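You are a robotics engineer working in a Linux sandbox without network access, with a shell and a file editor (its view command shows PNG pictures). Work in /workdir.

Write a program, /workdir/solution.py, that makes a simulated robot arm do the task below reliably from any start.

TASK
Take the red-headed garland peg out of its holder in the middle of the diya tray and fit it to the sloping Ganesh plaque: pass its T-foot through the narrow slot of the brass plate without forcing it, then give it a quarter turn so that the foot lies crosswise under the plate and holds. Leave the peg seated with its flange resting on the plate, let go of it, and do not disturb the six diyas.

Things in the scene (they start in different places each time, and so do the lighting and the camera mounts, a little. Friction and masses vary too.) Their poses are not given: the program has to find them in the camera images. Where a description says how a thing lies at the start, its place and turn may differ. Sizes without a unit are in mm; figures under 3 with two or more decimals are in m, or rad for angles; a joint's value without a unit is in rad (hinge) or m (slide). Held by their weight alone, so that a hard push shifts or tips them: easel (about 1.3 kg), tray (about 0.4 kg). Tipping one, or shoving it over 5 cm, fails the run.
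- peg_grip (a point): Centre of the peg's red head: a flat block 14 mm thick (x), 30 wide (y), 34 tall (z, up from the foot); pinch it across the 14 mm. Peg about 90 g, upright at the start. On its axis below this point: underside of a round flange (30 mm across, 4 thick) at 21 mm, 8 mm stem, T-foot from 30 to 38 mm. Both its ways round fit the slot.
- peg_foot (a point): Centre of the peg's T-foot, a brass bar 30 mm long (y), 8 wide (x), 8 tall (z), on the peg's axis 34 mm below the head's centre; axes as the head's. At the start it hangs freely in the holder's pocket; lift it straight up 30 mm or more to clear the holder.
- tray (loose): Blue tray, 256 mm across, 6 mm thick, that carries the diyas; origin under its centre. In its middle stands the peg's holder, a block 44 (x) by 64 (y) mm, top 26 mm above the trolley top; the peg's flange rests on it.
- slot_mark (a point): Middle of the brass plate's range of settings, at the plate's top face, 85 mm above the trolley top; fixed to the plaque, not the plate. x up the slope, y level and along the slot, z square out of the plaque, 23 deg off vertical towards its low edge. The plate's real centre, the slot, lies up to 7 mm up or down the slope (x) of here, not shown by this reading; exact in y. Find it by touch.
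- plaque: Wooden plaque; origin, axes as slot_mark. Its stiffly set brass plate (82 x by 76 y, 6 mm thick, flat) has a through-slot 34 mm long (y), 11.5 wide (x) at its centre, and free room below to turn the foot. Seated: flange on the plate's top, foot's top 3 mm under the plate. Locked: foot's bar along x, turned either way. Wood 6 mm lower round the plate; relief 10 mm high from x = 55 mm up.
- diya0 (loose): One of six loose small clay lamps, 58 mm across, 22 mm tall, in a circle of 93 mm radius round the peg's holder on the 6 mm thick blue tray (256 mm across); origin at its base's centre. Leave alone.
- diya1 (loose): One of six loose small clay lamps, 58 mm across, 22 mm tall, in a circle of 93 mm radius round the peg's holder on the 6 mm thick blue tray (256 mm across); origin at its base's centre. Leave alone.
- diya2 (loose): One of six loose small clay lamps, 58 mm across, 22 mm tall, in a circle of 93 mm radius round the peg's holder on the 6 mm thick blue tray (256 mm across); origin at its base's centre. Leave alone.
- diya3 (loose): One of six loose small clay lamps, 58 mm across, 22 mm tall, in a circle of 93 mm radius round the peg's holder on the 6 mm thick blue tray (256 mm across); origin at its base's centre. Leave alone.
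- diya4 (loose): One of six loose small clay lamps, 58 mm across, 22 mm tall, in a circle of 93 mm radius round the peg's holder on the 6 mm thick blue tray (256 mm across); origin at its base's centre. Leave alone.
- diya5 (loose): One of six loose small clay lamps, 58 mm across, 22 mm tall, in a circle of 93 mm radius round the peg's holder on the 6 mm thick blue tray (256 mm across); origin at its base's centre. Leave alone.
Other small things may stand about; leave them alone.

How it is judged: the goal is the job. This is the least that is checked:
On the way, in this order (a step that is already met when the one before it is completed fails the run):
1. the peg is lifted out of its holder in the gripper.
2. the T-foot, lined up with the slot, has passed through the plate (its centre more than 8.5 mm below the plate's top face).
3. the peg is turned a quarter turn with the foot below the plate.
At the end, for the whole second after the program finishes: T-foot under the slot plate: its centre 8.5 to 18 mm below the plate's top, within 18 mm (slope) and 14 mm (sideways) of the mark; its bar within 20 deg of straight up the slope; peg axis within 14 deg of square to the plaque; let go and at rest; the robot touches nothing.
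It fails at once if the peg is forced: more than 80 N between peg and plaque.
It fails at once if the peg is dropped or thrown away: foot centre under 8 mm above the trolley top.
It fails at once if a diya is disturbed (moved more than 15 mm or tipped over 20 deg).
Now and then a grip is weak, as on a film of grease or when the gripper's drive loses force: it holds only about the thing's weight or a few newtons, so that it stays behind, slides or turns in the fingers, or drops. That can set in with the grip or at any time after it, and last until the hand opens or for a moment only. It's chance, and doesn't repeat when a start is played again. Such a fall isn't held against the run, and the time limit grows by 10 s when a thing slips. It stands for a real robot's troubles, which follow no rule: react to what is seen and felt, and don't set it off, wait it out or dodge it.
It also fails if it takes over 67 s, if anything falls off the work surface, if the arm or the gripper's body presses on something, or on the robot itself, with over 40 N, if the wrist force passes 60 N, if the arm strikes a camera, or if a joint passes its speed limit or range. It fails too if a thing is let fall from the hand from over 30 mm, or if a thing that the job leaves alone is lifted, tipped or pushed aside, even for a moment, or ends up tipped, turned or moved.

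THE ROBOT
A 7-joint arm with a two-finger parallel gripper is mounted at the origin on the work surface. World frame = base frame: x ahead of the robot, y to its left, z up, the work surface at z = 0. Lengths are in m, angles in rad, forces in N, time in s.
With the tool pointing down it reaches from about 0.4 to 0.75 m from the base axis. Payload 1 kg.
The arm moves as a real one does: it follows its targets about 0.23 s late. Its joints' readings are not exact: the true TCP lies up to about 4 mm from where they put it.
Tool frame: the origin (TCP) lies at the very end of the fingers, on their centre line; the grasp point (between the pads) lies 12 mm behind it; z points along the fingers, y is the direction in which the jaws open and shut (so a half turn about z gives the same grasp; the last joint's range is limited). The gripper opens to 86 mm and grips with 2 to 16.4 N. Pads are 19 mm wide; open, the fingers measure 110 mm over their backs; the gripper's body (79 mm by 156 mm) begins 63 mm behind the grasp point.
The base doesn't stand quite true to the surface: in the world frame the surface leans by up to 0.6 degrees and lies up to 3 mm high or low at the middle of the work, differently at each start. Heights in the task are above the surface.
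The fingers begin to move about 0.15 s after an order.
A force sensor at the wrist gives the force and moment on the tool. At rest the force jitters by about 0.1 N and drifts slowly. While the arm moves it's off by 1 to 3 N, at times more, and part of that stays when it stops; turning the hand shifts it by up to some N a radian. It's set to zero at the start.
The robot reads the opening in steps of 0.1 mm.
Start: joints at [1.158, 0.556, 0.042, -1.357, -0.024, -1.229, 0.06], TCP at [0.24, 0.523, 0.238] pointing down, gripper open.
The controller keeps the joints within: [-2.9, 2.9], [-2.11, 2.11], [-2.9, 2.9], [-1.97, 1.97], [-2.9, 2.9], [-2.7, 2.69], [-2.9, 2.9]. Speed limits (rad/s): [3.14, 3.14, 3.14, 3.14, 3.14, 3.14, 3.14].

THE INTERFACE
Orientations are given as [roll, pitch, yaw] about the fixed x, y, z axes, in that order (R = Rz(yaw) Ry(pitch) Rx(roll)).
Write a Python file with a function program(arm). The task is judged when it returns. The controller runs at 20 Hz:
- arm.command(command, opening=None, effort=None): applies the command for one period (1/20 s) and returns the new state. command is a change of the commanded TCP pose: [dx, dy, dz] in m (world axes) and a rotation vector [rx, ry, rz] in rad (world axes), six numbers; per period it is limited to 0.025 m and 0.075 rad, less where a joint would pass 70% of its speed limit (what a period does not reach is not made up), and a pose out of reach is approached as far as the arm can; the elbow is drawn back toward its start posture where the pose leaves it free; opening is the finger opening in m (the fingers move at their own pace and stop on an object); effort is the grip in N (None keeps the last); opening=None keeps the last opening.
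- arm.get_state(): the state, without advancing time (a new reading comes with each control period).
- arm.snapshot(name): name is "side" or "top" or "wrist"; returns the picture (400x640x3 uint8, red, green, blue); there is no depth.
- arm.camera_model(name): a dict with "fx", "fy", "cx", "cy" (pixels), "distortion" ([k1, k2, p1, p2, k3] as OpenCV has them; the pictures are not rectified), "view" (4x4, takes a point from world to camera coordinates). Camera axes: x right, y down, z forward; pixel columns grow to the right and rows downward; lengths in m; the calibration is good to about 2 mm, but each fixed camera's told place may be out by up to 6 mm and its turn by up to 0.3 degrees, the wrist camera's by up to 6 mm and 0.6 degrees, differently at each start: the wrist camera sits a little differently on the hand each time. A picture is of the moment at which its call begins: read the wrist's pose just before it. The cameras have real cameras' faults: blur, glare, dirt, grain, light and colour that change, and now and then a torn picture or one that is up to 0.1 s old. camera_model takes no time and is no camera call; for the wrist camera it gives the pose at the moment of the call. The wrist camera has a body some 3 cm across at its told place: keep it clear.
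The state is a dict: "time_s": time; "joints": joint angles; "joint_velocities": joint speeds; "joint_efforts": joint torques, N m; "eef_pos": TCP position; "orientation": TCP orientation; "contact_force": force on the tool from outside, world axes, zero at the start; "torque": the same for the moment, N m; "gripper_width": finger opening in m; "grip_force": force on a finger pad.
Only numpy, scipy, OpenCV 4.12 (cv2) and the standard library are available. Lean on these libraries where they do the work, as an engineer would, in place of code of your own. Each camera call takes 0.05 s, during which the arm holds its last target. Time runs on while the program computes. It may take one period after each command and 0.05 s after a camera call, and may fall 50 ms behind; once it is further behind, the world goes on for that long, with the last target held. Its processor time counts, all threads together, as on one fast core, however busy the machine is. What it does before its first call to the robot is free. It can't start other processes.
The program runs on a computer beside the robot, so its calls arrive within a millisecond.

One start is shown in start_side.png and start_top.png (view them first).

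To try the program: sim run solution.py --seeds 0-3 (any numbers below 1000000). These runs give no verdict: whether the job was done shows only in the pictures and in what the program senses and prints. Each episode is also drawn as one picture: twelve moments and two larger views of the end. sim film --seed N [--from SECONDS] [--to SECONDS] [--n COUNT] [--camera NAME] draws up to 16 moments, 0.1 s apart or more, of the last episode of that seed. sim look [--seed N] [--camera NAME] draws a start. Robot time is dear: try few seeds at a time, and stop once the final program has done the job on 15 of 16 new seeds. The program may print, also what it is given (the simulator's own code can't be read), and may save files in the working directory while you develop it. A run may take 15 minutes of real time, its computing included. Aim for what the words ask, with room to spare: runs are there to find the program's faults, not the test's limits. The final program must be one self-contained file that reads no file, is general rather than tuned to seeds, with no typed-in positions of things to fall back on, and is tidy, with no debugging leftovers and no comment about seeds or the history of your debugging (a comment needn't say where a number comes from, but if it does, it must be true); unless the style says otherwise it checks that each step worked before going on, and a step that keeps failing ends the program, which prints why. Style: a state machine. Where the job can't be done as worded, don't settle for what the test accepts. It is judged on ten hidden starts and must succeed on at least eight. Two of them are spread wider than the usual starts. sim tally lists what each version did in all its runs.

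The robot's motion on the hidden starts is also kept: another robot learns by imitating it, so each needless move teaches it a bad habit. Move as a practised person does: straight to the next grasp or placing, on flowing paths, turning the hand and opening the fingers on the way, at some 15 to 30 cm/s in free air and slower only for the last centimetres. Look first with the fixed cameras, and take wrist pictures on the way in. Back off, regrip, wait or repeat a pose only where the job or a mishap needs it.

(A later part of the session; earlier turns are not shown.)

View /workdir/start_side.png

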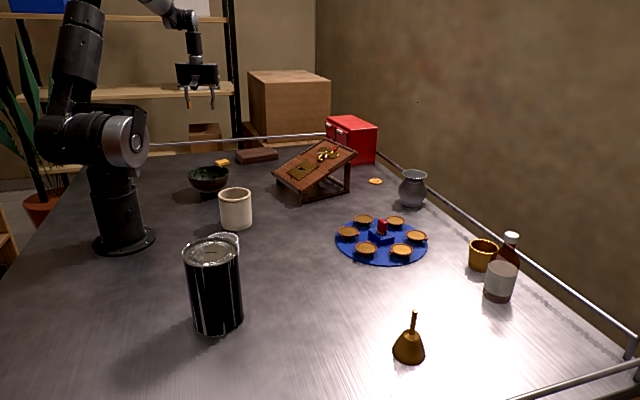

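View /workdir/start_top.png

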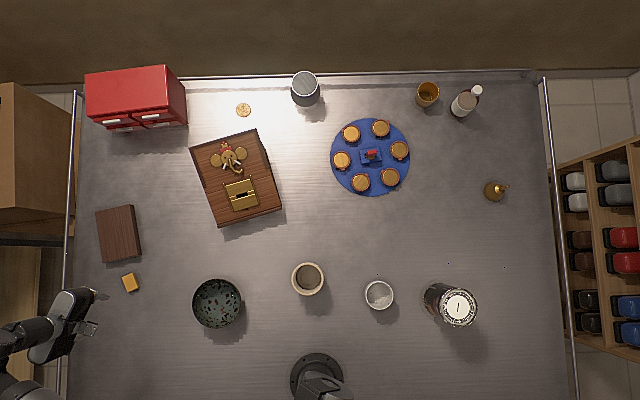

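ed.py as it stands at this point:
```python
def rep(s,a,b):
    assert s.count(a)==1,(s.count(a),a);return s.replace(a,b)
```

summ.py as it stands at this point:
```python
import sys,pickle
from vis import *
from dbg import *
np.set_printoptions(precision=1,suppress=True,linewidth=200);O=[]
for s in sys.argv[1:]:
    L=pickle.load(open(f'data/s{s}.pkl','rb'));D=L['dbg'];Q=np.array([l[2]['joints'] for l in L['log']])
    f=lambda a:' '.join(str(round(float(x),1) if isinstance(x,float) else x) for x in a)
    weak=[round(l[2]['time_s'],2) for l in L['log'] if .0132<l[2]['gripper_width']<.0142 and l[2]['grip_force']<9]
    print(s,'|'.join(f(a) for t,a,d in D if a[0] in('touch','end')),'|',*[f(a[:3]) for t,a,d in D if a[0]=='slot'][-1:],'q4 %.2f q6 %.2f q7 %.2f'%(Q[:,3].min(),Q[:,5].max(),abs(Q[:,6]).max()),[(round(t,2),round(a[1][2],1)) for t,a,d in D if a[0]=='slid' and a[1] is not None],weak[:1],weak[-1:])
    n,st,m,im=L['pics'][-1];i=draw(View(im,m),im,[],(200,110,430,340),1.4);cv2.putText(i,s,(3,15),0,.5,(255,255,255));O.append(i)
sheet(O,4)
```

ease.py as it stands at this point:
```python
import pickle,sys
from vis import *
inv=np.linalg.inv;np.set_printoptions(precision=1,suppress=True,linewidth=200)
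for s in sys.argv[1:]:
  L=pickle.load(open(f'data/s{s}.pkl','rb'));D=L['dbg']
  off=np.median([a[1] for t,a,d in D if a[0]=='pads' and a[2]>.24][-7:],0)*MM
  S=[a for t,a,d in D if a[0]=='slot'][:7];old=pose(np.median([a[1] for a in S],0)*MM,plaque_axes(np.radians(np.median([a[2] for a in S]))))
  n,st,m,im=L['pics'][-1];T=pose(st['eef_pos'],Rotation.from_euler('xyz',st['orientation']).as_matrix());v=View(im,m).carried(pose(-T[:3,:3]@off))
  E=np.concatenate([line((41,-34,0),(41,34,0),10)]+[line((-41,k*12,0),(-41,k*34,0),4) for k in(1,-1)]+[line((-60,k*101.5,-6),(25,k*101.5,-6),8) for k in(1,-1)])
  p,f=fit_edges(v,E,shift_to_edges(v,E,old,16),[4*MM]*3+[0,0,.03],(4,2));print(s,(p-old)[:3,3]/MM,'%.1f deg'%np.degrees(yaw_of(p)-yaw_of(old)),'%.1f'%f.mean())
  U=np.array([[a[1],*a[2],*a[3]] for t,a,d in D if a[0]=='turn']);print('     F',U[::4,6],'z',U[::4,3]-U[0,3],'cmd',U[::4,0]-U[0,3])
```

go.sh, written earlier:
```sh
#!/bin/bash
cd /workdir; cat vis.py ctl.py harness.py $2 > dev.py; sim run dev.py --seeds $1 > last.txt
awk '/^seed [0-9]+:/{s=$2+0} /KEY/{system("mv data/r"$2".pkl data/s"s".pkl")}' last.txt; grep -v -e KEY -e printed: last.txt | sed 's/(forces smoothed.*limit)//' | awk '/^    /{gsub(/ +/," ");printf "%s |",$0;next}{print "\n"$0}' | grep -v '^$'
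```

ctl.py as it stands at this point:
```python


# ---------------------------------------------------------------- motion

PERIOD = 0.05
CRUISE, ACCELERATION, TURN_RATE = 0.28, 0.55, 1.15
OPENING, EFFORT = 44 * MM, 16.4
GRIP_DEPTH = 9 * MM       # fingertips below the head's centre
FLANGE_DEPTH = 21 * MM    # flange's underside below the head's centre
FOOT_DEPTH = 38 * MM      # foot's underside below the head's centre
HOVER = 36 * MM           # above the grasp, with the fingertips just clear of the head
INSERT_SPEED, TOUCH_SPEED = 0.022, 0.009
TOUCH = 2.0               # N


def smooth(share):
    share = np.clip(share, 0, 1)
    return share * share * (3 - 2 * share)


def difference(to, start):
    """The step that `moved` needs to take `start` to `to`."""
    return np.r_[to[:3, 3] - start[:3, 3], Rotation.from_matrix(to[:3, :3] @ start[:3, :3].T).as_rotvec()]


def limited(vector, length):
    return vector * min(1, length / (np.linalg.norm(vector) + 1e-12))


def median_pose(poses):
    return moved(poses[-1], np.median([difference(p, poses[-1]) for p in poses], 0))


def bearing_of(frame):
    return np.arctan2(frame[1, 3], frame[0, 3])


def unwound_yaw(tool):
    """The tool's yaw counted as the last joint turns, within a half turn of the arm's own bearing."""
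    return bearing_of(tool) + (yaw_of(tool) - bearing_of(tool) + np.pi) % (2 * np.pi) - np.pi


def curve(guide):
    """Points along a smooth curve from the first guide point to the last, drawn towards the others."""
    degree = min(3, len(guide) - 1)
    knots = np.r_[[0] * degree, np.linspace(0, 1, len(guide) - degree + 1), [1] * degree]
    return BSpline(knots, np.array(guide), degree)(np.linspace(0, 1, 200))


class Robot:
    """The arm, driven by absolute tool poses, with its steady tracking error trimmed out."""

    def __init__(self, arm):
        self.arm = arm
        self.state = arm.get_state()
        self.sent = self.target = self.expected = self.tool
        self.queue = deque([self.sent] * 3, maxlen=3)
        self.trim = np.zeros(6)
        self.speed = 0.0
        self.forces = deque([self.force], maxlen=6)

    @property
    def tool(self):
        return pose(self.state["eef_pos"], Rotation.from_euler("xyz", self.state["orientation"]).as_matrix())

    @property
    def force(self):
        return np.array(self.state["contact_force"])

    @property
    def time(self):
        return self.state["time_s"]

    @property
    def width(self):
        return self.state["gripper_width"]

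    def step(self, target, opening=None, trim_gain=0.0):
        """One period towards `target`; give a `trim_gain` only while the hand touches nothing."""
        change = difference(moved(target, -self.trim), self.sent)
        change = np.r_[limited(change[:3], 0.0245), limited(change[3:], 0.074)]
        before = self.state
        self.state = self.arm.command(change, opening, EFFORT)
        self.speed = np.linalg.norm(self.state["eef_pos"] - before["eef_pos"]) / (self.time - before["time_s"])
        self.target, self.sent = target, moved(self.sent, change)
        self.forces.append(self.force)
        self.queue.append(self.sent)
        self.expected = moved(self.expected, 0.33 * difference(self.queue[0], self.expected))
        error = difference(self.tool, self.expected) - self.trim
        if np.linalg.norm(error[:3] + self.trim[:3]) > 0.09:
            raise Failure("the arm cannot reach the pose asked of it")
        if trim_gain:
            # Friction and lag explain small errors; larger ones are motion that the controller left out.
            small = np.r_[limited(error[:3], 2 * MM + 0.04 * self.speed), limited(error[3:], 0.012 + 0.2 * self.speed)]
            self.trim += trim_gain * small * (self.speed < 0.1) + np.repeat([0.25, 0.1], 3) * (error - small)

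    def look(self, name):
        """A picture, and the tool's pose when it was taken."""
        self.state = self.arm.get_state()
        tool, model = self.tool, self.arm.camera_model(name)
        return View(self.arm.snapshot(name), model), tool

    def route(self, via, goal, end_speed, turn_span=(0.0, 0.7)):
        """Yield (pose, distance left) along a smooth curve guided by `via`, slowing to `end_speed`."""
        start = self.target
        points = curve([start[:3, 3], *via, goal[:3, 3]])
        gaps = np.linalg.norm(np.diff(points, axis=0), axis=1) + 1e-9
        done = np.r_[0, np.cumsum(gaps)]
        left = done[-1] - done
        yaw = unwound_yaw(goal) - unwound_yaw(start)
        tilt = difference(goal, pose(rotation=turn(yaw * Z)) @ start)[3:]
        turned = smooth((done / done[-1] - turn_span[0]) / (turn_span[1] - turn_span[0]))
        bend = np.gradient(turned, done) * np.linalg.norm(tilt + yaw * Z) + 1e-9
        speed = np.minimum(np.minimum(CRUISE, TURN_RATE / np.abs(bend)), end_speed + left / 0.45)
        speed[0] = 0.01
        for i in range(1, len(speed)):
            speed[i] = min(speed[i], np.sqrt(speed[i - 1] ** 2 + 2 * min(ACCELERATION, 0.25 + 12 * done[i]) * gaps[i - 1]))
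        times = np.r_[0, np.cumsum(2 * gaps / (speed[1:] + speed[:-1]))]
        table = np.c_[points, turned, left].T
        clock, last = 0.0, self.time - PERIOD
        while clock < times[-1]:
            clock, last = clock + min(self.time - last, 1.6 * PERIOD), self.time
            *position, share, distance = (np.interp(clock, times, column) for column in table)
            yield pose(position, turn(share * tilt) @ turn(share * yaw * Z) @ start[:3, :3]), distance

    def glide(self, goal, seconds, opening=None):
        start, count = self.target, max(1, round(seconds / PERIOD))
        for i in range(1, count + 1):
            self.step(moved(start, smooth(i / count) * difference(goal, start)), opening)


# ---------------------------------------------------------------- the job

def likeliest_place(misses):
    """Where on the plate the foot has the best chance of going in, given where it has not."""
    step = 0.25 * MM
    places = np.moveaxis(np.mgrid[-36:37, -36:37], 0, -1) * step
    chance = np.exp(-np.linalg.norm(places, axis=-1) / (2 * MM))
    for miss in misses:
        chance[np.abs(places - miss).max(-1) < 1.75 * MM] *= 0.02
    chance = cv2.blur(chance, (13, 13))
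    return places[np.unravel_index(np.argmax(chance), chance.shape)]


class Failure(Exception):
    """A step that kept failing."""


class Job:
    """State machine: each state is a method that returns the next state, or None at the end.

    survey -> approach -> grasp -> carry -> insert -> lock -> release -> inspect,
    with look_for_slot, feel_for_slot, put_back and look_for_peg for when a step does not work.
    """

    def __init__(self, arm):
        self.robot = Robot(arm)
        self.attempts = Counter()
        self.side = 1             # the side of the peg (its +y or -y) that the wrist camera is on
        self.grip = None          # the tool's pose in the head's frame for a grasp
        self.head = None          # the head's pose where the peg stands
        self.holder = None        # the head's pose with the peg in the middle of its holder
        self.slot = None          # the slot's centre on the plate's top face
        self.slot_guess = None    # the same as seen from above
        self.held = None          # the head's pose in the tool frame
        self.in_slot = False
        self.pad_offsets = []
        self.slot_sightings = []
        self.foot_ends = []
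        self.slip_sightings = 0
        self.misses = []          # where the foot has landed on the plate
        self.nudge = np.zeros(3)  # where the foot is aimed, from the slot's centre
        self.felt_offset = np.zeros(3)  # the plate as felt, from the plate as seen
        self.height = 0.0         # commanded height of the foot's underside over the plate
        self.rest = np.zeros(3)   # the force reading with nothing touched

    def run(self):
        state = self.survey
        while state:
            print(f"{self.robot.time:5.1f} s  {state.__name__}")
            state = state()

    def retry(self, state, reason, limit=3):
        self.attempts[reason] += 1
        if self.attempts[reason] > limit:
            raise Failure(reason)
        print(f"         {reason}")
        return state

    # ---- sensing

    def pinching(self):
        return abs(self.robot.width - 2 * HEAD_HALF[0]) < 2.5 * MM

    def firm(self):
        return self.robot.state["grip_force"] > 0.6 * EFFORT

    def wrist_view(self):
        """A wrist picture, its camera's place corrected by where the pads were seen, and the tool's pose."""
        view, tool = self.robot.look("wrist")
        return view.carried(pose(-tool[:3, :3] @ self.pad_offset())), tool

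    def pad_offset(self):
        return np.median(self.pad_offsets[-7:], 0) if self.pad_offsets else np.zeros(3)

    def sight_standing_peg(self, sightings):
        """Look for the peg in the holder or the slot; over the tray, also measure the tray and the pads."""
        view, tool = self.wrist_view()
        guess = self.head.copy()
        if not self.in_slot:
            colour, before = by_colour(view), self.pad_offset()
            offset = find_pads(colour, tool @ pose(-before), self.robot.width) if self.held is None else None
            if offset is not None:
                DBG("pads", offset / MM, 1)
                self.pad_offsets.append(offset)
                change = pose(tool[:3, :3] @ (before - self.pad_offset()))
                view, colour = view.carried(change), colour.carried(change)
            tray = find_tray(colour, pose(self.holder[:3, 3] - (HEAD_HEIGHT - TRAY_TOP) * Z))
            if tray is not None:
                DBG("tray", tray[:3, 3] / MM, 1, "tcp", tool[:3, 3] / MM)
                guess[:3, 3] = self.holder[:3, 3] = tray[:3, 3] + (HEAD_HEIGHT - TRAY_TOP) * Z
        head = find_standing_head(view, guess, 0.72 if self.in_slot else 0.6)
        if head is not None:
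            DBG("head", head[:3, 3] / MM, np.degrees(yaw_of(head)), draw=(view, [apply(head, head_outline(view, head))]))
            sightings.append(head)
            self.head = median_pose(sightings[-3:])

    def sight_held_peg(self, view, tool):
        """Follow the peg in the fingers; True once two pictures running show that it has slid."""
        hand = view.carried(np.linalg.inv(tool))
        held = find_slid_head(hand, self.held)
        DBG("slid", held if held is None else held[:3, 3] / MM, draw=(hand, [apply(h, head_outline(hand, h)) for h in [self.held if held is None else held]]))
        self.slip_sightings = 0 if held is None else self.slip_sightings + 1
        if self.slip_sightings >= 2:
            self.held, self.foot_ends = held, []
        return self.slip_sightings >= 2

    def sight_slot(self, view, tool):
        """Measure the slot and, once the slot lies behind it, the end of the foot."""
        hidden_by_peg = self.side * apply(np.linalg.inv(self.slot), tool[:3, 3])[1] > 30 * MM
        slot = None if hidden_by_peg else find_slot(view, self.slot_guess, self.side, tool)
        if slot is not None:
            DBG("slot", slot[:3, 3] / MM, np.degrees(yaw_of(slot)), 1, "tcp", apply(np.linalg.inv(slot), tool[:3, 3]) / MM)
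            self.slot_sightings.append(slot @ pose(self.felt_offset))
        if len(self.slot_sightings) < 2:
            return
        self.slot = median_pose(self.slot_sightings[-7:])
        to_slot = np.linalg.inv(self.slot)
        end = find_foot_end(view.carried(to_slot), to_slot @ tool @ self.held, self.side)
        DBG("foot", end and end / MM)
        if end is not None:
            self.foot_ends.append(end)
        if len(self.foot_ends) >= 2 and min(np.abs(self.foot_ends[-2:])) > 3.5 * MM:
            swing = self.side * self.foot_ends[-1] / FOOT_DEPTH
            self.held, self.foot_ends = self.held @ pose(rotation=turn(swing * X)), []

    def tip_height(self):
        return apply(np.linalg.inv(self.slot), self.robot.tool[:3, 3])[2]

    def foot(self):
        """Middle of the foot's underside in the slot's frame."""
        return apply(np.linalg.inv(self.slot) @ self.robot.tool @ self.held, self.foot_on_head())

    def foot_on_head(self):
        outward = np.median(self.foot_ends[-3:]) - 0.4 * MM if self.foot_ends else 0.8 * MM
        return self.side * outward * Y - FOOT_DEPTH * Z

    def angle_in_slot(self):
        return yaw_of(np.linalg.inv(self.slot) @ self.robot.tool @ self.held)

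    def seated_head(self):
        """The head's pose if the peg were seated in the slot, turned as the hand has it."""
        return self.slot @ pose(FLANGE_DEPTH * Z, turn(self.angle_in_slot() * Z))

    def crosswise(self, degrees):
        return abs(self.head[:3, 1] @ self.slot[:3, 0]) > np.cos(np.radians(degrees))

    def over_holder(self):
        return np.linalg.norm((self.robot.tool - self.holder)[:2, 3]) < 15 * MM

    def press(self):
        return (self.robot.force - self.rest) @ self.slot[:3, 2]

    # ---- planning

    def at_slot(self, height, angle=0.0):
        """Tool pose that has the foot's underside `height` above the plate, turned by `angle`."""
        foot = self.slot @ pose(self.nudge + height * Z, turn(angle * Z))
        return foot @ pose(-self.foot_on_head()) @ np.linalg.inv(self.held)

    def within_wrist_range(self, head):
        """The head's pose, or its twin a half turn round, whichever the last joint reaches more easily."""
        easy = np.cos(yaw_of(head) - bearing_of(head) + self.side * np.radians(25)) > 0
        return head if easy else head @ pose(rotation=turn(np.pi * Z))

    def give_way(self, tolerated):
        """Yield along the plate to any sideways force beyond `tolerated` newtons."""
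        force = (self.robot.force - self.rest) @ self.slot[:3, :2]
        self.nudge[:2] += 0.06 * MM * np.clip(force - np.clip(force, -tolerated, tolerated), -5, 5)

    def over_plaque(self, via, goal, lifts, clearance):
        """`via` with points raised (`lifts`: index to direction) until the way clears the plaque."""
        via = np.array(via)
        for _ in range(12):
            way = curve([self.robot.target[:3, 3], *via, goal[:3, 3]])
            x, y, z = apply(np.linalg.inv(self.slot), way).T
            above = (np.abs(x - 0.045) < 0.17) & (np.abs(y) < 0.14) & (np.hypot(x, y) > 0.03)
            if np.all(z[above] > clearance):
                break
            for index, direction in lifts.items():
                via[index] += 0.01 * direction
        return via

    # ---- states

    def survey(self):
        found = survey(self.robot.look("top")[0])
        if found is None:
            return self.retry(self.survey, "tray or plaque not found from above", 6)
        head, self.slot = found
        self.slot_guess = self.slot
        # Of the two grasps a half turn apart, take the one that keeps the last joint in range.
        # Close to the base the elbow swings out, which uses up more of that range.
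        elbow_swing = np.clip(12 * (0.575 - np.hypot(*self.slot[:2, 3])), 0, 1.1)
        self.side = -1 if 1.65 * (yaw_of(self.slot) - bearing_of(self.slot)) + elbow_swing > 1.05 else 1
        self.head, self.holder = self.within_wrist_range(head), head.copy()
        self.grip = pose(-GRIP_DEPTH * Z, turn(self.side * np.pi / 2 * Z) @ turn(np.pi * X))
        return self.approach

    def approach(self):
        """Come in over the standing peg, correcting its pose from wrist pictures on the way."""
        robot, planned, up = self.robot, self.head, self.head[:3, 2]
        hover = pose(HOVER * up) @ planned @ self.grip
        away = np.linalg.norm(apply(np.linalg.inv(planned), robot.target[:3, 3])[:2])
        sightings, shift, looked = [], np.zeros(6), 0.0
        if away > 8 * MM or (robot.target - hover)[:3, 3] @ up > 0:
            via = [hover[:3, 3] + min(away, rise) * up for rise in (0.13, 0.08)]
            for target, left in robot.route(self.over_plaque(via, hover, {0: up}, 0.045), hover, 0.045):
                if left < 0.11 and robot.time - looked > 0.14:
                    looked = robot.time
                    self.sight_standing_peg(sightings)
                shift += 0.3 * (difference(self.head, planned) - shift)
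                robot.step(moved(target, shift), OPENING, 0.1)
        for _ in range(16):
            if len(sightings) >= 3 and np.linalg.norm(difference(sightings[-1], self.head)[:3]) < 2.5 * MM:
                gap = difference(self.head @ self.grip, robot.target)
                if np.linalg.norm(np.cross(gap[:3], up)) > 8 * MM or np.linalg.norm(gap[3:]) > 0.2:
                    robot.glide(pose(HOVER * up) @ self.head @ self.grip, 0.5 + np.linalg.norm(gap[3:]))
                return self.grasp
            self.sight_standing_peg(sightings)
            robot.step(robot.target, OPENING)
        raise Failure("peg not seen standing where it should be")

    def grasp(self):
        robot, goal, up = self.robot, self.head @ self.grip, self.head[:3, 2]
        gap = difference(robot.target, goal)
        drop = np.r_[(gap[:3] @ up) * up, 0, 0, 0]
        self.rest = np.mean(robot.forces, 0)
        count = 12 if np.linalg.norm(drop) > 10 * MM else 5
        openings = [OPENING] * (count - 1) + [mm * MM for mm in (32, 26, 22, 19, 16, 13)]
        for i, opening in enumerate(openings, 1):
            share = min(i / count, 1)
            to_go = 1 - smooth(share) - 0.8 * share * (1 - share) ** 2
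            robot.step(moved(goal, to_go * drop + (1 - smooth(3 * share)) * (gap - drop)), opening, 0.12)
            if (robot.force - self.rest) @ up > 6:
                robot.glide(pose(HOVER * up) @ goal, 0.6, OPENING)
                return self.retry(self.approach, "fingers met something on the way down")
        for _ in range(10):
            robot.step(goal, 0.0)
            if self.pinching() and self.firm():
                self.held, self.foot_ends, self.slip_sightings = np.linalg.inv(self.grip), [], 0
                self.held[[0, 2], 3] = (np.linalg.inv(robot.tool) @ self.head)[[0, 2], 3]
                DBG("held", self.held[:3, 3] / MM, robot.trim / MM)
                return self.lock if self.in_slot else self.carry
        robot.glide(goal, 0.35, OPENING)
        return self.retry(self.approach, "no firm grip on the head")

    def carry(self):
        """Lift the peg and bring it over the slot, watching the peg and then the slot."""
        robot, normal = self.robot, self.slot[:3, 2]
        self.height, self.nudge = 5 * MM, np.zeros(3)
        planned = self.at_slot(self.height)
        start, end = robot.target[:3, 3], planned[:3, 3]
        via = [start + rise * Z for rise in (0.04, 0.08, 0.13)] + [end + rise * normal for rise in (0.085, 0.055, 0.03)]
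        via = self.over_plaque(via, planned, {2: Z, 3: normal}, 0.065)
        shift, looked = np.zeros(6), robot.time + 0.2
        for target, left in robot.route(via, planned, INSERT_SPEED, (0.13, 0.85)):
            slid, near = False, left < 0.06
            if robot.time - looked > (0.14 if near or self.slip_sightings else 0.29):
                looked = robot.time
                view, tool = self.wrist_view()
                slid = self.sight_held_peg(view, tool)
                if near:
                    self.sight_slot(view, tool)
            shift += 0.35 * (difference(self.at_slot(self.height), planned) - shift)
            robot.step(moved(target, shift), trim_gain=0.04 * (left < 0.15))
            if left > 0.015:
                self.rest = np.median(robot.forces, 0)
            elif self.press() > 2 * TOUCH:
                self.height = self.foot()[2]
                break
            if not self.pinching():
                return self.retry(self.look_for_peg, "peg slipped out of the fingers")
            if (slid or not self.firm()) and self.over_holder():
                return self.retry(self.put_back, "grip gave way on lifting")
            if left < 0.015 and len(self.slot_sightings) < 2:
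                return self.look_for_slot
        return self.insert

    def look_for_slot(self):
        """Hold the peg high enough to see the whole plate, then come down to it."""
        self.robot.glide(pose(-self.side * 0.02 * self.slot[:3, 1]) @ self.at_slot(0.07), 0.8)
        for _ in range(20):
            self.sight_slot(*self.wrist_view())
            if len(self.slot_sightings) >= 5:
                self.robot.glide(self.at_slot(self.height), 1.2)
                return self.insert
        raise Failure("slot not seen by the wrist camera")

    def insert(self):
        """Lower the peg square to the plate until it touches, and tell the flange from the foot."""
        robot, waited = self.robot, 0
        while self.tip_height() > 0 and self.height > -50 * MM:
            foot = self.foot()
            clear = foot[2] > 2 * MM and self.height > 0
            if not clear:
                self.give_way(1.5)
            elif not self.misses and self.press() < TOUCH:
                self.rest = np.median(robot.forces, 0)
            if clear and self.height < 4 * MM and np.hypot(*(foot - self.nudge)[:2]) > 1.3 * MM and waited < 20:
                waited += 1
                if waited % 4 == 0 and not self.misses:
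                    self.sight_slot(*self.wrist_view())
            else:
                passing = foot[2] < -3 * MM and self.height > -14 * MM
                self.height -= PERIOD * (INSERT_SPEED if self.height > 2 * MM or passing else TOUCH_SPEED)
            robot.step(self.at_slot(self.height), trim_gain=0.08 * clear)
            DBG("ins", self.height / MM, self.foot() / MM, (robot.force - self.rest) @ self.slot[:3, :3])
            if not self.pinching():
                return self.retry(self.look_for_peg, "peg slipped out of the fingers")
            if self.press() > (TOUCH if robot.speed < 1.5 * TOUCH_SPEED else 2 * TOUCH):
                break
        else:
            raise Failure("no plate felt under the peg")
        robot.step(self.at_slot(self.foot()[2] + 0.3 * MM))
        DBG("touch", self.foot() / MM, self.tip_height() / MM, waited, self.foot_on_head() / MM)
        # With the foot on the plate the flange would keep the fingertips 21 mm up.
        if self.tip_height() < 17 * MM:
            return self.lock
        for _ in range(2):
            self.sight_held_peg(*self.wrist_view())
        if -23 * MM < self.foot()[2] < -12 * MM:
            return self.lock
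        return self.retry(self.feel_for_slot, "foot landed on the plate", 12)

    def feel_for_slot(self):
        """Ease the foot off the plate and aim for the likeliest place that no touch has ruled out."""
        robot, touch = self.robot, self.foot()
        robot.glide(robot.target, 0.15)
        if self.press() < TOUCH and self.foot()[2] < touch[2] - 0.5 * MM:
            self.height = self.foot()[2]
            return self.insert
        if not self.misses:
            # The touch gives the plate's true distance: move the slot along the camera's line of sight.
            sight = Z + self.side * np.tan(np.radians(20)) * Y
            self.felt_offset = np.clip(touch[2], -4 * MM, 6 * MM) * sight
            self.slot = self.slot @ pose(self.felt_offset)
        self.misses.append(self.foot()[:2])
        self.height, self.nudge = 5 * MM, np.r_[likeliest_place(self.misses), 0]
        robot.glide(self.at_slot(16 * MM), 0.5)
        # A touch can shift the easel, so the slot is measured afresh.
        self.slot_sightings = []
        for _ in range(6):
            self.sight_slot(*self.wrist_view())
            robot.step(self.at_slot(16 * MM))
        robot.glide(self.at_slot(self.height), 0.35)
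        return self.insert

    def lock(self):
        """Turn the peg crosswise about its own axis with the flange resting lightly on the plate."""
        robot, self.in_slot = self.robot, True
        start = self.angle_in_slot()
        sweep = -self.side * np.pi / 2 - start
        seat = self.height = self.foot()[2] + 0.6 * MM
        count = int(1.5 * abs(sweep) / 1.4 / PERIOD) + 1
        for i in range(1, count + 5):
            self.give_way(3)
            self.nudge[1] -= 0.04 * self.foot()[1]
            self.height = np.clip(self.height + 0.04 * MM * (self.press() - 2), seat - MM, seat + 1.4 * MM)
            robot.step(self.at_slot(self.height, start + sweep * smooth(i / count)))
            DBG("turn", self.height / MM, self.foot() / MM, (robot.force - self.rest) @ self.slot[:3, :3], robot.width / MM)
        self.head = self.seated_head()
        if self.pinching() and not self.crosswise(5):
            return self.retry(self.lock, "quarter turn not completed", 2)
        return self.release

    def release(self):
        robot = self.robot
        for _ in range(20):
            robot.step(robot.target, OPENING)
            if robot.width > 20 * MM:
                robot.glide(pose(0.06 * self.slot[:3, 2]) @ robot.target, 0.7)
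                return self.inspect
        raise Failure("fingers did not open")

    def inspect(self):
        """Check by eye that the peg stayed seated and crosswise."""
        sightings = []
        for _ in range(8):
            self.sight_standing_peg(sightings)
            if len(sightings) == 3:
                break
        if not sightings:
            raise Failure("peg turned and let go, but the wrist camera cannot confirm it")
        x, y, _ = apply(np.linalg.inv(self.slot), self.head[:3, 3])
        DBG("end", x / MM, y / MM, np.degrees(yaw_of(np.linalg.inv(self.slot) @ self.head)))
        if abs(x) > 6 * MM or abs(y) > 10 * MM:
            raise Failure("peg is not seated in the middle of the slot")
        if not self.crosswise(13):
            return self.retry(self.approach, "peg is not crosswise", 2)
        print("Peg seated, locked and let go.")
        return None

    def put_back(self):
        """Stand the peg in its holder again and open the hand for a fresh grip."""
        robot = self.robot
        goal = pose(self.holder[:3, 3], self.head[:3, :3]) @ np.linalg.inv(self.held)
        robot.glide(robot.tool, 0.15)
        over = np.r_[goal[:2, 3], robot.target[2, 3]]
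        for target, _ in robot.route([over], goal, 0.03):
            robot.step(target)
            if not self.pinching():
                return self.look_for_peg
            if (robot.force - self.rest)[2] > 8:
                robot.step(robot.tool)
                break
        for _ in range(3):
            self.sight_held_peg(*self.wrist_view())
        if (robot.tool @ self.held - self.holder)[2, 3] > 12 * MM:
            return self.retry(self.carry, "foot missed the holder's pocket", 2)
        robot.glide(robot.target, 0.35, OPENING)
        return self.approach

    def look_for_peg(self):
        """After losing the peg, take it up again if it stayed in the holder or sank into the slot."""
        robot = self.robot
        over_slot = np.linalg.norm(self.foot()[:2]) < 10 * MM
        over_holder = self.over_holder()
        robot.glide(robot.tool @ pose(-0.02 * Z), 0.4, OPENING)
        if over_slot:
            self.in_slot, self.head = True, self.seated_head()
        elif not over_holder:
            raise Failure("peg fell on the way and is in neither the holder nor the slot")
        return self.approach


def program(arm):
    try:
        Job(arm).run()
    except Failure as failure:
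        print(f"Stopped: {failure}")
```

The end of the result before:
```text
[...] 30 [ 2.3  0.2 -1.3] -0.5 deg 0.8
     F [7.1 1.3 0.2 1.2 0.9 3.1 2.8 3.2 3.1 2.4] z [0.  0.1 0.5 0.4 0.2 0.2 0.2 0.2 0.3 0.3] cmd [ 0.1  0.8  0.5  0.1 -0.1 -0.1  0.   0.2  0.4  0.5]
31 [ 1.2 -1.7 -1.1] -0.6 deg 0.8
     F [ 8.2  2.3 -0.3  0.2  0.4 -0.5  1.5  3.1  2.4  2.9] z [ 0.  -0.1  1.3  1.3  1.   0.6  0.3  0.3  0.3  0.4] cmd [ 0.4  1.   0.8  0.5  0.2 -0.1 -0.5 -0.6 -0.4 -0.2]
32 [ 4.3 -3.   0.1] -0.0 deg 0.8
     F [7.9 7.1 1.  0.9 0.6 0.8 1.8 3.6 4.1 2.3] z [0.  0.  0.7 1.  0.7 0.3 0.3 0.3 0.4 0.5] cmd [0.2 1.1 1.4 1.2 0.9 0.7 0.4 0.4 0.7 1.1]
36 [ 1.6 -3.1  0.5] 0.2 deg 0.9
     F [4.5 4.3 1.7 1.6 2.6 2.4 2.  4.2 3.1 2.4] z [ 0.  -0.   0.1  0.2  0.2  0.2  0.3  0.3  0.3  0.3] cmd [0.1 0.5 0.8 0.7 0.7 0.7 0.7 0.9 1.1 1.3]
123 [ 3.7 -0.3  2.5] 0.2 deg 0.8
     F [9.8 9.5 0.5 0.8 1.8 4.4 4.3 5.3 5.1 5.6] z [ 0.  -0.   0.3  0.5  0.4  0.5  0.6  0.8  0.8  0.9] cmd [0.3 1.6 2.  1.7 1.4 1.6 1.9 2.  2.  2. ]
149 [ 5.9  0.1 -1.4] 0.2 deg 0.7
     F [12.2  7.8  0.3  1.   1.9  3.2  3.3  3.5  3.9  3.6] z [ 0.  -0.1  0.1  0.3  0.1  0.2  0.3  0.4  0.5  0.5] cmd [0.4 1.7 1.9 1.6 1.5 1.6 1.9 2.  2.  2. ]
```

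```bash
cd /workdir; python3 - <<'E'
from ed import rep
s=open('ctl.py').read()
s=rep(s,"        seat = self.height = self.foot()[2] + 0.6 * MM\n","        seat = self.foot()[2]\n        self.height = seat + 1.6 * MM\n")
s=rep(s,"            self.height = np.clip(self.height + 0.04 * MM * (self.press() - 2), seat - MM, seat + 1.4 * MM)\n","""            wanted = seat + 1.2 * MM * (i < 0.75 * count)
            self.height += 0.1 * (wanted - self.foot()[2]) + 0.03 * MM * max(self.press() - 1.5, 0)
            self.height = np.clip(self.height, seat - MM, seat + 4.5 * MM)
""")
s=rep(s,"with the flange resting lightly on the plate.",", the flange eased off the plate until the end.").replace("axis , the","axis, the")
s=rep(s,"int(1.5 * abs(sweep) / 1.4 / PERIOD) + 1","int(1.1 * abs(sweep) / PERIOD) + 1")
open('ctl.py','w').write(s)
E
./go.sh 35,239,149 | grep -v drawn; python3 summ.py 35 239 149; python3 ease.py 35 239 149
cat > build.sh <<'E'
cat vis.py ctl.py | grep -v -E '^\s*(DBG\(|STAT)' > solution.py
E
bash build.sh; sed -n '/-- motion/,$p' solution.py
```

```text
seed 35: ran (16.0 s)
  peaks : {'wrist_N': 7.7, 'joint_speed': 0.35}
 0.0 s survey | 0.0 s approach | 3.7 s grasp | 4.8 s carry | 8.8 s insert | 11.5 s lock | 13.4 s release | 14.4 s inspect | Peg seated, locked and let go. |
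seed 239: ran (16.2 s, 0.05 s of it while the program computed)
  peaks : {'wrist_N': 4.18, 'joint_speed': 0.32}
 0.0 s survey | 0.0 s approach | 4.4 s grasp | 5.5 s carry | 9.4 s insert | 11.8 s lock | 13.8 s release | 14.7 s inspect | Peg seated, locked and let go. |
seed 149: ran (15.0 s)
  peaks : {'wrist_N': 10.15, 'joint_speed': 0.6}
 0.0 s survey | 0.0 s approach | 3.8 s grasp | 4.8 s carry | 8.0 s insert | 10.7 s lock | 12.6 s release | 13.6 s inspect | Peg seated, locked and let go. |
3 run
35 touch [ -0.4  -0.5 -16.3] 12.2 10 [  0.    0.1 -38. ]|end -4.1 2.0 87.8 | slot [ 587.7 -314.2   80.3] 15.7 q4 -1.70 q6 -0.60 q7 1.58 [] [] []
239 touch [  0.2  -0.4 -17.4] 12.1 6 [  0.    0.6 -38. ]|end -0.0 0.5 -87.2 | slot [641.  247.2  87.2] -2.1 q4 -1.79 q6 -0.48 q7 1.07 [] [] []
149 touch [ -0.3  -1.3 -17.7] 12.1 10 [ -0.   -0.1 -38. ]|end 0.5 0.9 -88.7 | slot [452.3 174.1  88.1] 8.1 q4 -1.96 q6 -0.38 q7 2.21 [] [] []
35 [-2.  -0.7 -1.7] -0.2 deg 0.6
     F [ 5.7  7.7  4.3  2.1  0.9  0.9  0.8 -0.2  0.  -0.2] z [ 0.  -0.  -0.  -0.  -0.  -0.1 -0.1 -0.1  0.   0.1] cmd [1.8 2.9 4.  4.5 4.5 4.5 4.5 4.5 4.5 4.5]
239 [ 2.8 -2.1 -1.2] -0.3 deg 0.8
     F [ 4.5  0.5  0.1 -0.8 -0.2 -0.2 -0.   0.6 -0.6  0.2] z [0.  0.1 3.5 3.1 2.7 1.8 1.3 1.1 0.7 0.4] cmd [ 1.8  2.5  2.5  1.6  0.9  0.4  0.3 -0.1 -0.5 -0.7]
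149 [ 2.6 -0.2 -0.6] 0.1 deg 0.9
     F [11.7  0.1 -0.1  0.3  0.8  0.9  0.   0.1  0.7  3. ] z [0.  0.  2.6 3.  2.6 1.9 1.3 1.  0.7 0.7] cmd [2.  3.4 3.4 2.8 2.1 1.7 1.5 1.1 0.8 0.6]
# ---------------------------------------------------------------- motion

PERIOD = 0.05
CRUISE, ACCELERATION, TURN_RATE = 0.28, 0.55, 1.15
OPENING, EFFORT = 44 * MM, 16.4
GRIP_DEPTH = 9 * MM       # fingertips below the head's centre
FLANGE_DEPTH = 21 * MM    # flange's underside below the head's centre
FOOT_DEPTH = 38 * MM      # foot's underside below the head's centre
HOVER = 36 * MM           # above the grasp, with the fingertips just clear of the head
INSERT_SPEED, TOUCH_SPEED = 0.022, 0.009
TOUCH = 2.0               # N


def smooth(share):
    share = np.clip(share, 0, 1)
    return share * share * (3 - 2 * share)


def difference(to, start):
    """The step that `moved` needs to take `start` to `to`."""
    return np.r_[to[:3, 3] - start[:3, 3], Rotation.from_matrix(to[:3, :3] @ start[:3, :3].T).as_rotvec()]


def limited(vector, length):
    return vector * min(1, length / (np.linalg.norm(vector) + 1e-12))


def median_pose(poses):
    return moved(poses[-1], np.median([difference(p, poses[-1]) for p in poses], 0))


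def bearing_of(frame):
    return np.arctan2(frame[1, 3], frame[0, 3])


def unwound_yaw(tool):
    """The tool's yaw counted as the last joint turns, within a half turn of the arm's own bearing."""
    return bearing_of(tool) + (yaw_of(tool) - bearing_of(tool) + np.pi) % (2 * np.pi) - np.pi


def curve(guide):
    """Points along a smooth curve from the first guide point to the last, drawn towards the others."""
    degree = min(3, len(guide) - 1)
    knots = np.r_[[0] * degree, np.linspace(0, 1, len(guide) - degree + 1), [1] * degree]
    return BSpline(knots, np.array(guide), degree)(np.linspace(0, 1, 200))


class Robot:
    """The arm, driven by absolute tool poses, with its steady tracking error trimmed out."""

    def __init__(self, arm):
        self.arm = arm
        self.state = arm.get_state()
        self.sent = self.target = self.expected = self.tool
        self.queue = deque([self.sent] * 3, maxlen=3)
        self.trim = np.zeros(6)
        self.speed = 0.0
        self.forces = deque([self.force], maxlen=6)

    @property
    def tool(self):
        return pose(self.state["eef_pos"], Rotation.from_euler("xyz", self.state["orientation"]).as_matrix())

    @property
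    def force(self):
        return np.array(self.state["contact_force"])

    @property
    def time(self):
        return self.state["time_s"]

    @property
    def width(self):
        return self.state["gripper_width"]

    def step(self, target, opening=None, trim_gain=0.0):
        """One period towards `target`; give a `trim_gain` only while the hand touches nothing."""
        change = difference(moved(target, -self.trim), self.sent)
        change = np.r_[limited(change[:3], 0.0245), limited(change[3:], 0.074)]
        before = self.state
        self.state = self.arm.command(change, opening, EFFORT)
        self.speed = np.linalg.norm(self.state["eef_pos"] - before["eef_pos"]) / (self.time - before["time_s"])
        self.target, self.sent = target, moved(self.sent, change)
        self.forces.append(self.force)
        self.queue.append(self.sent)
        self.expected = moved(self.expected, 0.33 * difference(self.queue[0], self.expected))
        error = difference(self.tool, self.expected) - self.trim
        if np.linalg.norm(error[:3] + self.trim[:3]) > 0.09:
            raise Failure("the arm cannot reach the pose asked of it")
        if trim_gain:
            # Friction and lag explain small errors; larger ones are motion that the controller left out.
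            small = np.r_[limited(error[:3], 2 * MM + 0.04 * self.speed), limited(error[3:], 0.012 + 0.2 * self.speed)]
            self.trim += trim_gain * small * (self.speed < 0.1) + np.repeat([0.25, 0.1], 3) * (error - small)

    def look(self, name):
        """A picture, and the tool's pose when it was taken."""
        self.state = self.arm.get_state()
        tool, model = self.tool, self.arm.camera_model(name)
        return View(self.arm.snapshot(name), model), tool

    def route(self, via, goal, end_speed, turn_span=(0.0, 0.7)):
        """Yield (pose, distance left) along a smooth curve guided by `via`, slowing to `end_speed`."""
        start = self.target
        points = curve([start[:3, 3], *via, goal[:3, 3]])
        gaps = np.linalg.norm(np.diff(points, axis=0), axis=1) + 1e-9
        done = np.r_[0, np.cumsum(gaps)]
        left = done[-1] - done
        yaw = unwound_yaw(goal) - unwound_yaw(start)
        tilt = difference(goal, pose(rotation=turn(yaw * Z)) @ start)[3:]
        turned = smooth((done / done[-1] - turn_span[0]) / (turn_span[1] - turn_span[0]))
        bend = np.gradient(turned, done) * np.linalg.norm(tilt + yaw * Z) + 1e-9
        speed = np.minimum(np.minimum(CRUISE, TURN_RATE / np.abs(bend)), end_speed + left / 0.45)
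        speed[0] = 0.01
        for i in range(1, len(speed)):
            speed[i] = min(speed[i], np.sqrt(speed[i - 1] ** 2 + 2 * min(ACCELERATION, 0.25 + 12 * done[i]) * gaps[i - 1]))
        times = np.r_[0, np.cumsum(2 * gaps / (speed[1:] + speed[:-1]))]
        table = np.c_[points, turned, left].T
        clock, last = 0.0, self.time - PERIOD
        while clock < times[-1]:
            clock, last = clock + min(self.time - last, 1.6 * PERIOD), self.time
            *position, share, distance = (np.interp(clock, times, column) for column in table)
            yield pose(position, turn(share * tilt) @ turn(share * yaw * Z) @ start[:3, :3]), distance

    def glide(self, goal, seconds, opening=None):
        start, count = self.target, max(1, round(seconds / PERIOD))
        for i in range(1, count + 1):
            self.step(moved(start, smooth(i / count) * difference(goal, start)), opening)


# ---------------------------------------------------------------- the job

def likeliest_place(misses):
    """Where on the plate the foot has the best chance of going in, given where it has not."""
    step = 0.25 * MM
    places = np.moveaxis(np.mgrid[-36:37, -36:37], 0, -1) * step
    chance = np.exp(-np.linalg.norm(places, axis=-1) / (2 * MM))
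    for miss in misses:
        chance[np.abs(places - miss).max(-1) < 1.75 * MM] *= 0.02
    chance = cv2.blur(chance, (13, 13))
    return places[np.unravel_index(np.argmax(chance), chance.shape)]


class Failure(Exception):
    """A step that kept failing."""


class Job:
    """State machine: each state is a method that returns the next state, or None at the end.

    survey -> approach -> grasp -> carry -> insert -> lock -> release -> inspect,
    with look_for_slot, feel_for_slot, put_back and look_for_peg for when a step does not work.
    """

    def __init__(self, arm):
        self.robot = Robot(arm)
        self.attempts = Counter()
        self.side = 1             # the side of the peg (its +y or -y) that the wrist camera is on
        self.grip = None          # the tool's pose in the head's frame for a grasp
        self.head = None          # the head's pose where the peg stands
        self.holder = None        # the head's pose with the peg in the middle of its holder
        self.slot = None          # the slot's centre on the plate's top face
        self.slot_guess = None    # the same as seen from above
        self.held = None          # the head's pose in the tool frame
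        self.in_slot = False
        self.pad_offsets = []
        self.slot_sightings = []
        self.foot_ends = []
        self.slip_sightings = 0
        self.misses = []          # where the foot has landed on the plate
        self.nudge = np.zeros(3)  # where the foot is aimed, from the slot's centre
        self.felt_offset = np.zeros(3)  # the plate as felt, from the plate as seen
        self.height = 0.0         # commanded height of the foot's underside over the plate
        self.rest = np.zeros(3)   # the force reading with nothing touched

    def run(self):
        state = self.survey
        while state:
            print(f"{self.robot.time:5.1f} s  {state.__name__}")
            state = state()

    def retry(self, state, reason, limit=3):
        self.attempts[reason] += 1
        if self.attempts[reason] > limit:
            raise Failure(reason)
        print(f"         {reason}")
        return state

    # ---- sensing

    def pinching(self):
        return abs(self.robot.width - 2 * HEAD_HALF[0]) < 2.5 * MM

    def firm(self):
        return self.robot.state["grip_force"] > 0.6 * EFFORT

    def wrist_view(self):
        """A wrist picture, its camera's place corrected by where the pads were seen, and the tool's pose."""
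        view, tool = self.robot.look("wrist")
        return view.carried(pose(-tool[:3, :3] @ self.pad_offset())), tool

    def pad_offset(self):
        return np.median(self.pad_offsets[-7:], 0) if self.pad_offsets else np.zeros(3)

    def sight_standing_peg(self, sightings):
        """Look for the peg in the holder or the slot; over the tray, also measure the tray and the pads."""
        view, tool = self.wrist_view()
        guess = self.head.copy()
        if not self.in_slot:
            colour, before = by_colour(view), self.pad_offset()
            offset = find_pads(colour, tool @ pose(-before), self.robot.width) if self.held is None else None
            if offset is not None:
                self.pad_offsets.append(offset)
                change = pose(tool[:3, :3] @ (before - self.pad_offset()))
                view, colour = view.carried(change), colour.carried(change)
            tray = find_tray(colour, pose(self.holder[:3, 3] - (HEAD_HEIGHT - TRAY_TOP) * Z))
            if tray is not None:
                guess[:3, 3] = self.holder[:3, 3] = tray[:3, 3] + (HEAD_HEIGHT - TRAY_TOP) * Z
        head = find_standing_head(view, guess, 0.72 if self.in_slot else 0.6)
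        if head is not None:
            sightings.append(head)
            self.head = median_pose(sightings[-3:])

    def sight_held_peg(self, view, tool):
        """Follow the peg in the fingers; True once two pictures running show that it has slid."""
        hand = view.carried(np.linalg.inv(tool))
        held = find_slid_head(hand, self.held)
        self.slip_sightings = 0 if held is None else self.slip_sightings + 1
        if self.slip_sightings >= 2:
            self.held, self.foot_ends = held, []
        return self.slip_sightings >= 2

    def sight_slot(self, view, tool):
        """Measure the slot and, once the slot lies behind it, the end of the foot."""
        hidden_by_peg = self.side * apply(np.linalg.inv(self.slot), tool[:3, 3])[1] > 30 * MM
        slot = None if hidden_by_peg else find_slot(view, self.slot_guess, self.side, tool)
        if slot is not None:
            self.slot_sightings.append(slot @ pose(self.felt_offset))
        if len(self.slot_sightings) < 2:
            return
        self.slot = median_pose(self.slot_sightings[-7:])
        to_slot = np.linalg.inv(self.slot)
        end = find_foot_end(view.carried(to_slot), to_slot @ tool @ self.held, self.side)
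        if end is not None:
            self.foot_ends.append(end)
        if len(self.foot_ends) >= 2 and min(np.abs(self.foot_ends[-2:])) > 3.5 * MM:
            swing = self.side * self.foot_ends[-1] / FOOT_DEPTH
            self.held, self.foot_ends = self.held @ pose(rotation=turn(swing * X)), []

    def tip_height(self):
        return apply(np.linalg.inv(self.slot), self.robot.tool[:3, 3])[2]

    def foot(self):
        """Middle of the foot's underside in the slot's frame."""
        return apply(np.linalg.inv(self.slot) @ self.robot.tool @ self.held, self.foot_on_head())

    def foot_on_head(self):
        outward = np.median(self.foot_ends[-3:]) - 0.4 * MM if self.foot_ends else 0.8 * MM
        return self.side * outward * Y - FOOT_DEPTH * Z

    def angle_in_slot(self):
        return yaw_of(np.linalg.inv(self.slot) @ self.robot.tool @ self.held)

    def seated_head(self):
        """The head's pose if the peg were seated in the slot, turned as the hand has it."""
        return self.slot @ pose(FLANGE_DEPTH * Z, turn(self.angle_in_slot() * Z))

    def crosswise(self, degrees):
        return abs(self.head[:3, 1] @ self.slot[:3, 0]) > np.cos(np.radians(degrees))

    def over_holder(self):
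        return np.linalg.norm((self.robot.tool - self.holder)[:2, 3]) < 15 * MM

    def press(self):
        return (self.robot.force - self.rest) @ self.slot[:3, 2]

    # ---- planning

    def at_slot(self, height, angle=0.0):
        """Tool pose that has the foot's underside `height` above the plate, turned by `angle`."""
        foot = self.slot @ pose(self.nudge + height * Z, turn(angle * Z))
        return foot @ pose(-self.foot_on_head()) @ np.linalg.inv(self.held)

    def within_wrist_range(self, head):
        """The head's pose, or its twin a half turn round, whichever the last joint reaches more easily."""
        easy = np.cos(yaw_of(head) - bearing_of(head) + self.side * np.radians(25)) > 0
        return head if easy else head @ pose(rotation=turn(np.pi * Z))

    def give_way(self, tolerated):
        """Yield along the plate to any sideways force beyond `tolerated` newtons."""
        force = (self.robot.force - self.rest) @ self.slot[:3, :2]
        self.nudge[:2] += 0.06 * MM * np.clip(force - np.clip(force, -tolerated, tolerated), -5, 5)

    def over_plaque(self, via, goal, lifts, clearance):
        """`via` with points raised (`lifts`: index to direction) until the way clears the plaque."""
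        via = np.array(via)
        for _ in range(12):
            way = curve([self.robot.target[:3, 3], *via, goal[:3, 3]])
            x, y, z = apply(np.linalg.inv(self.slot), way).T
            above = (np.abs(x - 0.045) < 0.17) & (np.abs(y) < 0.14) & (np.hypot(x, y) > 0.03)
            if np.all(z[above] > clearance):
                break
            for index, direction in lifts.items():
                via[index] += 0.01 * direction
        return via

    # ---- states

    def survey(self):
        found = survey(self.robot.look("top")[0])
        if found is None:
            return self.retry(self.survey, "tray or plaque not found from above", 6)
        head, self.slot = found
        self.slot_guess = self.slot
        # Of the two grasps a half turn apart, take the one that keeps the last joint in range.
        # Close to the base the elbow swings out, which uses up more of that range.
        elbow_swing = np.clip(12 * (0.575 - np.hypot(*self.slot[:2, 3])), 0, 1.1)
        self.side = -1 if 1.65 * (yaw_of(self.slot) - bearing_of(self.slot)) + elbow_swing > 1.05 else 1
        self.head, self.holder = self.within_wrist_range(head), head.copy()
        self.grip = pose(-GRIP_DEPTH * Z, turn(self.side * np.pi / 2 * Z) @ turn(np.pi * X))
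        return self.approach

    def approach(self):
        """Come in over the standing peg, correcting its pose from wrist pictures on the way."""
        robot, planned, up = self.robot, self.head, self.head[:3, 2]
        hover = pose(HOVER * up) @ planned @ self.grip
        away = np.linalg.norm(apply(np.linalg.inv(planned), robot.target[:3, 3])[:2])
        sightings, shift, looked = [], np.zeros(6), 0.0
        if away > 8 * MM or (robot.target - hover)[:3, 3] @ up > 0:
            via = [hover[:3, 3] + min(away, rise) * up for rise in (0.13, 0.08)]
            for target, left in robot.route(self.over_plaque(via, hover, {0: up}, 0.045), hover, 0.045):
                if left < 0.11 and robot.time - looked > 0.14:
                    looked = robot.time
                    self.sight_standing_peg(sightings)
                shift += 0.3 * (difference(self.head, planned) - shift)
                robot.step(moved(target, shift), OPENING, 0.1)
        for _ in range(16):
            if len(sightings) >= 3 and np.linalg.norm(difference(sightings[-1], self.head)[:3]) < 2.5 * MM:
                gap = difference(self.head @ self.grip, robot.target)
                if np.linalg.norm(np.cross(gap[:3], up)) > 8 * MM or np.linalg.norm(gap[3:]) > 0.2:
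                    robot.glide(pose(HOVER * up) @ self.head @ self.grip, 0.5 + np.linalg.norm(gap[3:]))
                return self.grasp
            self.sight_standing_peg(sightings)
            robot.step(robot.target, OPENING)
        raise Failure("peg not seen standing where it should be")

    def grasp(self):
        robot, goal, up = self.robot, self.head @ self.grip, self.head[:3, 2]
        gap = difference(robot.target, goal)
        drop = np.r_[(gap[:3] @ up) * up, 0, 0, 0]
        self.rest = np.mean(robot.forces, 0)
        count = 12 if np.linalg.norm(drop) > 10 * MM else 5
        openings = [OPENING] * (count - 1) + [mm * MM for mm in (32, 26, 22, 19, 16, 13)]
        for i, opening in enumerate(openings, 1):
            share = min(i / count, 1)
            to_go = 1 - smooth(share) - 0.8 * share * (1 - share) ** 2
            robot.step(moved(goal, to_go * drop + (1 - smooth(3 * share)) * (gap - drop)), opening, 0.12)
            if (robot.force - self.rest) @ up > 6:
                robot.glide(pose(HOVER * up) @ goal, 0.6, OPENING)
                return self.retry(self.approach, "fingers met something on the way down")
        for _ in range(10):
            robot.step(goal, 0.0)
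            if self.pinching() and self.firm():
                self.held, self.foot_ends, self.slip_sightings = np.linalg.inv(self.grip), [], 0
                self.held[[0, 2], 3] = (np.linalg.inv(robot.tool) @ self.head)[[0, 2], 3]
                return self.lock if self.in_slot else self.carry
        robot.glide(goal, 0.35, OPENING)
        return self.retry(self.approach, "no firm grip on the head")

    def carry(self):
        """Lift the peg and bring it over the slot, watching the peg and then the slot."""
        robot, normal = self.robot, self.slot[:3, 2]
        self.height, self.nudge = 5 * MM, np.zeros(3)
        planned = self.at_slot(self.height)
        start, end = robot.target[:3, 3], planned[:3, 3]
        via = [start + rise * Z for rise in (0.04, 0.08, 0.13)] + [end + rise * normal for rise in (0.085, 0.055, 0.03)]
        via = self.over_plaque(via, planned, {2: Z, 3: normal}, 0.065)
        shift, looked = np.zeros(6), robot.time + 0.2
        for target, left in robot.route(via, planned, INSERT_SPEED, (0.13, 0.85)):
            slid, near = False, left < 0.06
            if robot.time - looked > (0.14 if near or self.slip_sightings else 0.29):
                looked = robot.time
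                view, tool = self.wrist_view()
                slid = self.sight_held_peg(view, tool)
                if near:
                    self.sight_slot(view, tool)
            shift += 0.35 * (difference(self.at_slot(self.height), planned) - shift)
            robot.step(moved(target, shift), trim_gain=0.04 * (left < 0.15))
            if left > 0.015:
                self.rest = np.median(robot.forces, 0)
            elif self.press() > 2 * TOUCH:
                self.height = self.foot()[2]
                break
            if not self.pinching():
                return self.retry(self.look_for_peg, "peg slipped out of the fingers")
            if (slid or not self.firm()) and self.over_holder():
                return self.retry(self.put_back, "grip gave way on lifting")
            if left < 0.015 and len(self.slot_sightings) < 2:
                return self.look_for_slot
        return self.insert

    def look_for_slot(self):
        """Hold the peg high enough to see the whole plate, then come down to it."""
        self.robot.glide(pose(-self.side * 0.02 * self.slot[:3, 1]) @ self.at_slot(0.07), 0.8)
        for _ in range(20):
            self.sight_slot(*self.wrist_view())
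            if len(self.slot_sightings) >= 5:
                self.robot.glide(self.at_slot(self.height), 1.2)
                return self.insert
        raise Failure("slot not seen by the wrist camera")

    def insert(self):
        """Lower the peg square to the plate until it touches, and tell the flange from the foot."""
        robot, waited = self.robot, 0
        while self.tip_height() > 0 and self.height > -50 * MM:
            foot = self.foot()
            clear = foot[2] > 2 * MM and self.height > 0
            if not clear:
                self.give_way(1.5)
            elif not self.misses and self.press() < TOUCH:
                self.rest = np.median(robot.forces, 0)
            if clear and self.height < 4 * MM and np.hypot(*(foot - self.nudge)[:2]) > 1.3 * MM and waited < 20:
                waited += 1
                if waited % 4 == 0 and not self.misses:
                    self.sight_slot(*self.wrist_view())
            else:
                passing = foot[2] < -3 * MM and self.height > -14 * MM
                self.height -= PERIOD * (INSERT_SPEED if self.height > 2 * MM or passing else TOUCH_SPEED)
            robot.step(self.at_slot(self.height), trim_gain=0.08 * clear)
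            if not self.pinching():
                return self.retry(self.look_for_peg, "peg slipped out of the fingers")
            if self.press() > (TOUCH if robot.speed < 1.5 * TOUCH_SPEED else 2 * TOUCH):
                break
        else:
            raise Failure("no plate felt under the peg")
        robot.step(self.at_slot(self.foot()[2] + 0.3 * MM))
        # With the foot on the plate the flange would keep the fingertips 21 mm up.
        if self.tip_height() < 17 * MM:
            return self.lock
        for _ in range(2):
            self.sight_held_peg(*self.wrist_view())
        if -23 * MM < self.foot()[2] < -12 * MM:
            return self.lock
        return self.retry(self.feel_for_slot, "foot landed on the plate", 12)

    def feel_for_slot(self):
        """Ease the foot off the plate and aim for the likeliest place that no touch has ruled out."""
        robot, touch = self.robot, self.foot()
        robot.glide(robot.target, 0.15)
        if self.press() < TOUCH and self.foot()[2] < touch[2] - 0.5 * MM:
            self.height = self.foot()[2]
            return self.insert
        if not self.misses:
            # The touch gives the plate's true distance: move the slot along the camera's line of sight.
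            sight = Z + self.side * np.tan(np.radians(20)) * Y
            self.felt_offset = np.clip(touch[2], -4 * MM, 6 * MM) * sight
            self.slot = self.slot @ pose(self.felt_offset)
        self.misses.append(self.foot()[:2])
        self.height, self.nudge = 5 * MM, np.r_[likeliest_place(self.misses), 0]
        robot.glide(self.at_slot(16 * MM), 0.5)
        # A touch can shift the easel, so the slot is measured afresh.
        self.slot_sightings = []
        for _ in range(6):
            self.sight_slot(*self.wrist_view())
            robot.step(self.at_slot(16 * MM))
        robot.glide(self.at_slot(self.height), 0.35)
        return self.insert

    def lock(self):
        """Turn the peg crosswise about its own axis, the flange eased off the plate until the end."""
        robot, self.in_slot = self.robot, True
        start = self.angle_in_slot()
        sweep = -self.side * np.pi / 2 - start
        seat = self.foot()[2]
        self.height = seat + 1.6 * MM
        count = int(1.1 * abs(sweep) / PERIOD) + 1
        for i in range(1, count + 5):
            self.give_way(3)
            self.nudge[1] -= 0.04 * self.foot()[1]
            wanted = seat + 1.2 * MM * (i < 0.75 * count)
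            self.height += 0.1 * (wanted - self.foot()[2]) + 0.03 * MM * max(self.press() - 1.5, 0)
            self.height = np.clip(self.height, seat - MM, seat + 4.5 * MM)
            robot.step(self.at_slot(self.height, start + sweep * smooth(i / count)))
        self.head = self.seated_head()
        if self.pinching() and not self.crosswise(5):
            return self.retry(self.lock, "quarter turn not completed", 2)
        return self.release

    def release(self):
        robot = self.robot
        for _ in range(20):
            robot.step(robot.target, OPENING)
            if robot.width > 20 * MM:
                robot.glide(pose(0.06 * self.slot[:3, 2]) @ robot.target, 0.7)
                return self.inspect
        raise Failure("fingers did not open")

    def inspect(self):
        """Check by eye that the peg stayed seated and crosswise."""
        sightings = []
        for _ in range(8):
            self.sight_standing_peg(sightings)
            if len(sightings) == 3:
                break
        if not sightings:
            raise Failure("peg turned and let go, but the wrist camera cannot confirm it")
        x, y, _ = apply(np.linalg.inv(self.slot), self.head[:3, 3])
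        if abs(x) > 6 * MM or abs(y) > 10 * MM:
            raise Failure("peg is not seated in the middle of the slot")
        if not self.crosswise(13):
            return self.retry(self.approach, "peg is not crosswise", 2)
        print("Peg seated, locked and let go.")
        return None

    def put_back(self):
        """Stand the peg in its holder again and open the hand for a fresh grip."""
        robot = self.robot
        goal = pose(self.holder[:3, 3], self.head[:3, :3]) @ np.linalg.inv(self.held)
        robot.glide(robot.tool, 0.15)
        over = np.r_[goal[:2, 3], robot.target[2, 3]]
        for target, _ in robot.route([over], goal, 0.03):
            robot.step(target)
            if not self.pinching():
                return self.look_for_peg
            if (robot.force - self.rest)[2] > 8:
                robot.step(robot.tool)
                break
        for _ in range(3):
            self.sight_held_peg(*self.wrist_view())
        if (robot.tool @ self.held - self.holder)[2, 3] > 12 * MM:
            return self.retry(self.carry, "foot missed the holder's pocket", 2)
        robot.glide(robot.target, 0.35, OPENING)
        return self.approach

    def look_for_peg(self):
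        """After losing the peg, take it up again if it stayed in the holder or sank into the slot."""
        robot = self.robot
        over_slot = np.linalg.norm(self.foot()[:2]) < 10 * MM
        over_holder = self.over_holder()
        robot.glide(robot.tool @ pose(-0.02 * Z), 0.4, OPENING)
        if over_slot:
            self.in_slot, self.head = True, self.seated_head()
        elif not over_holder:
            raise Failure("peg fell on the way and is in neither the holder nor the slot")
        return self.approach


def program(arm):
    try:
        Job(arm).run()
    except Failure as failure:
        print(f"Stopped: {failure}")
```

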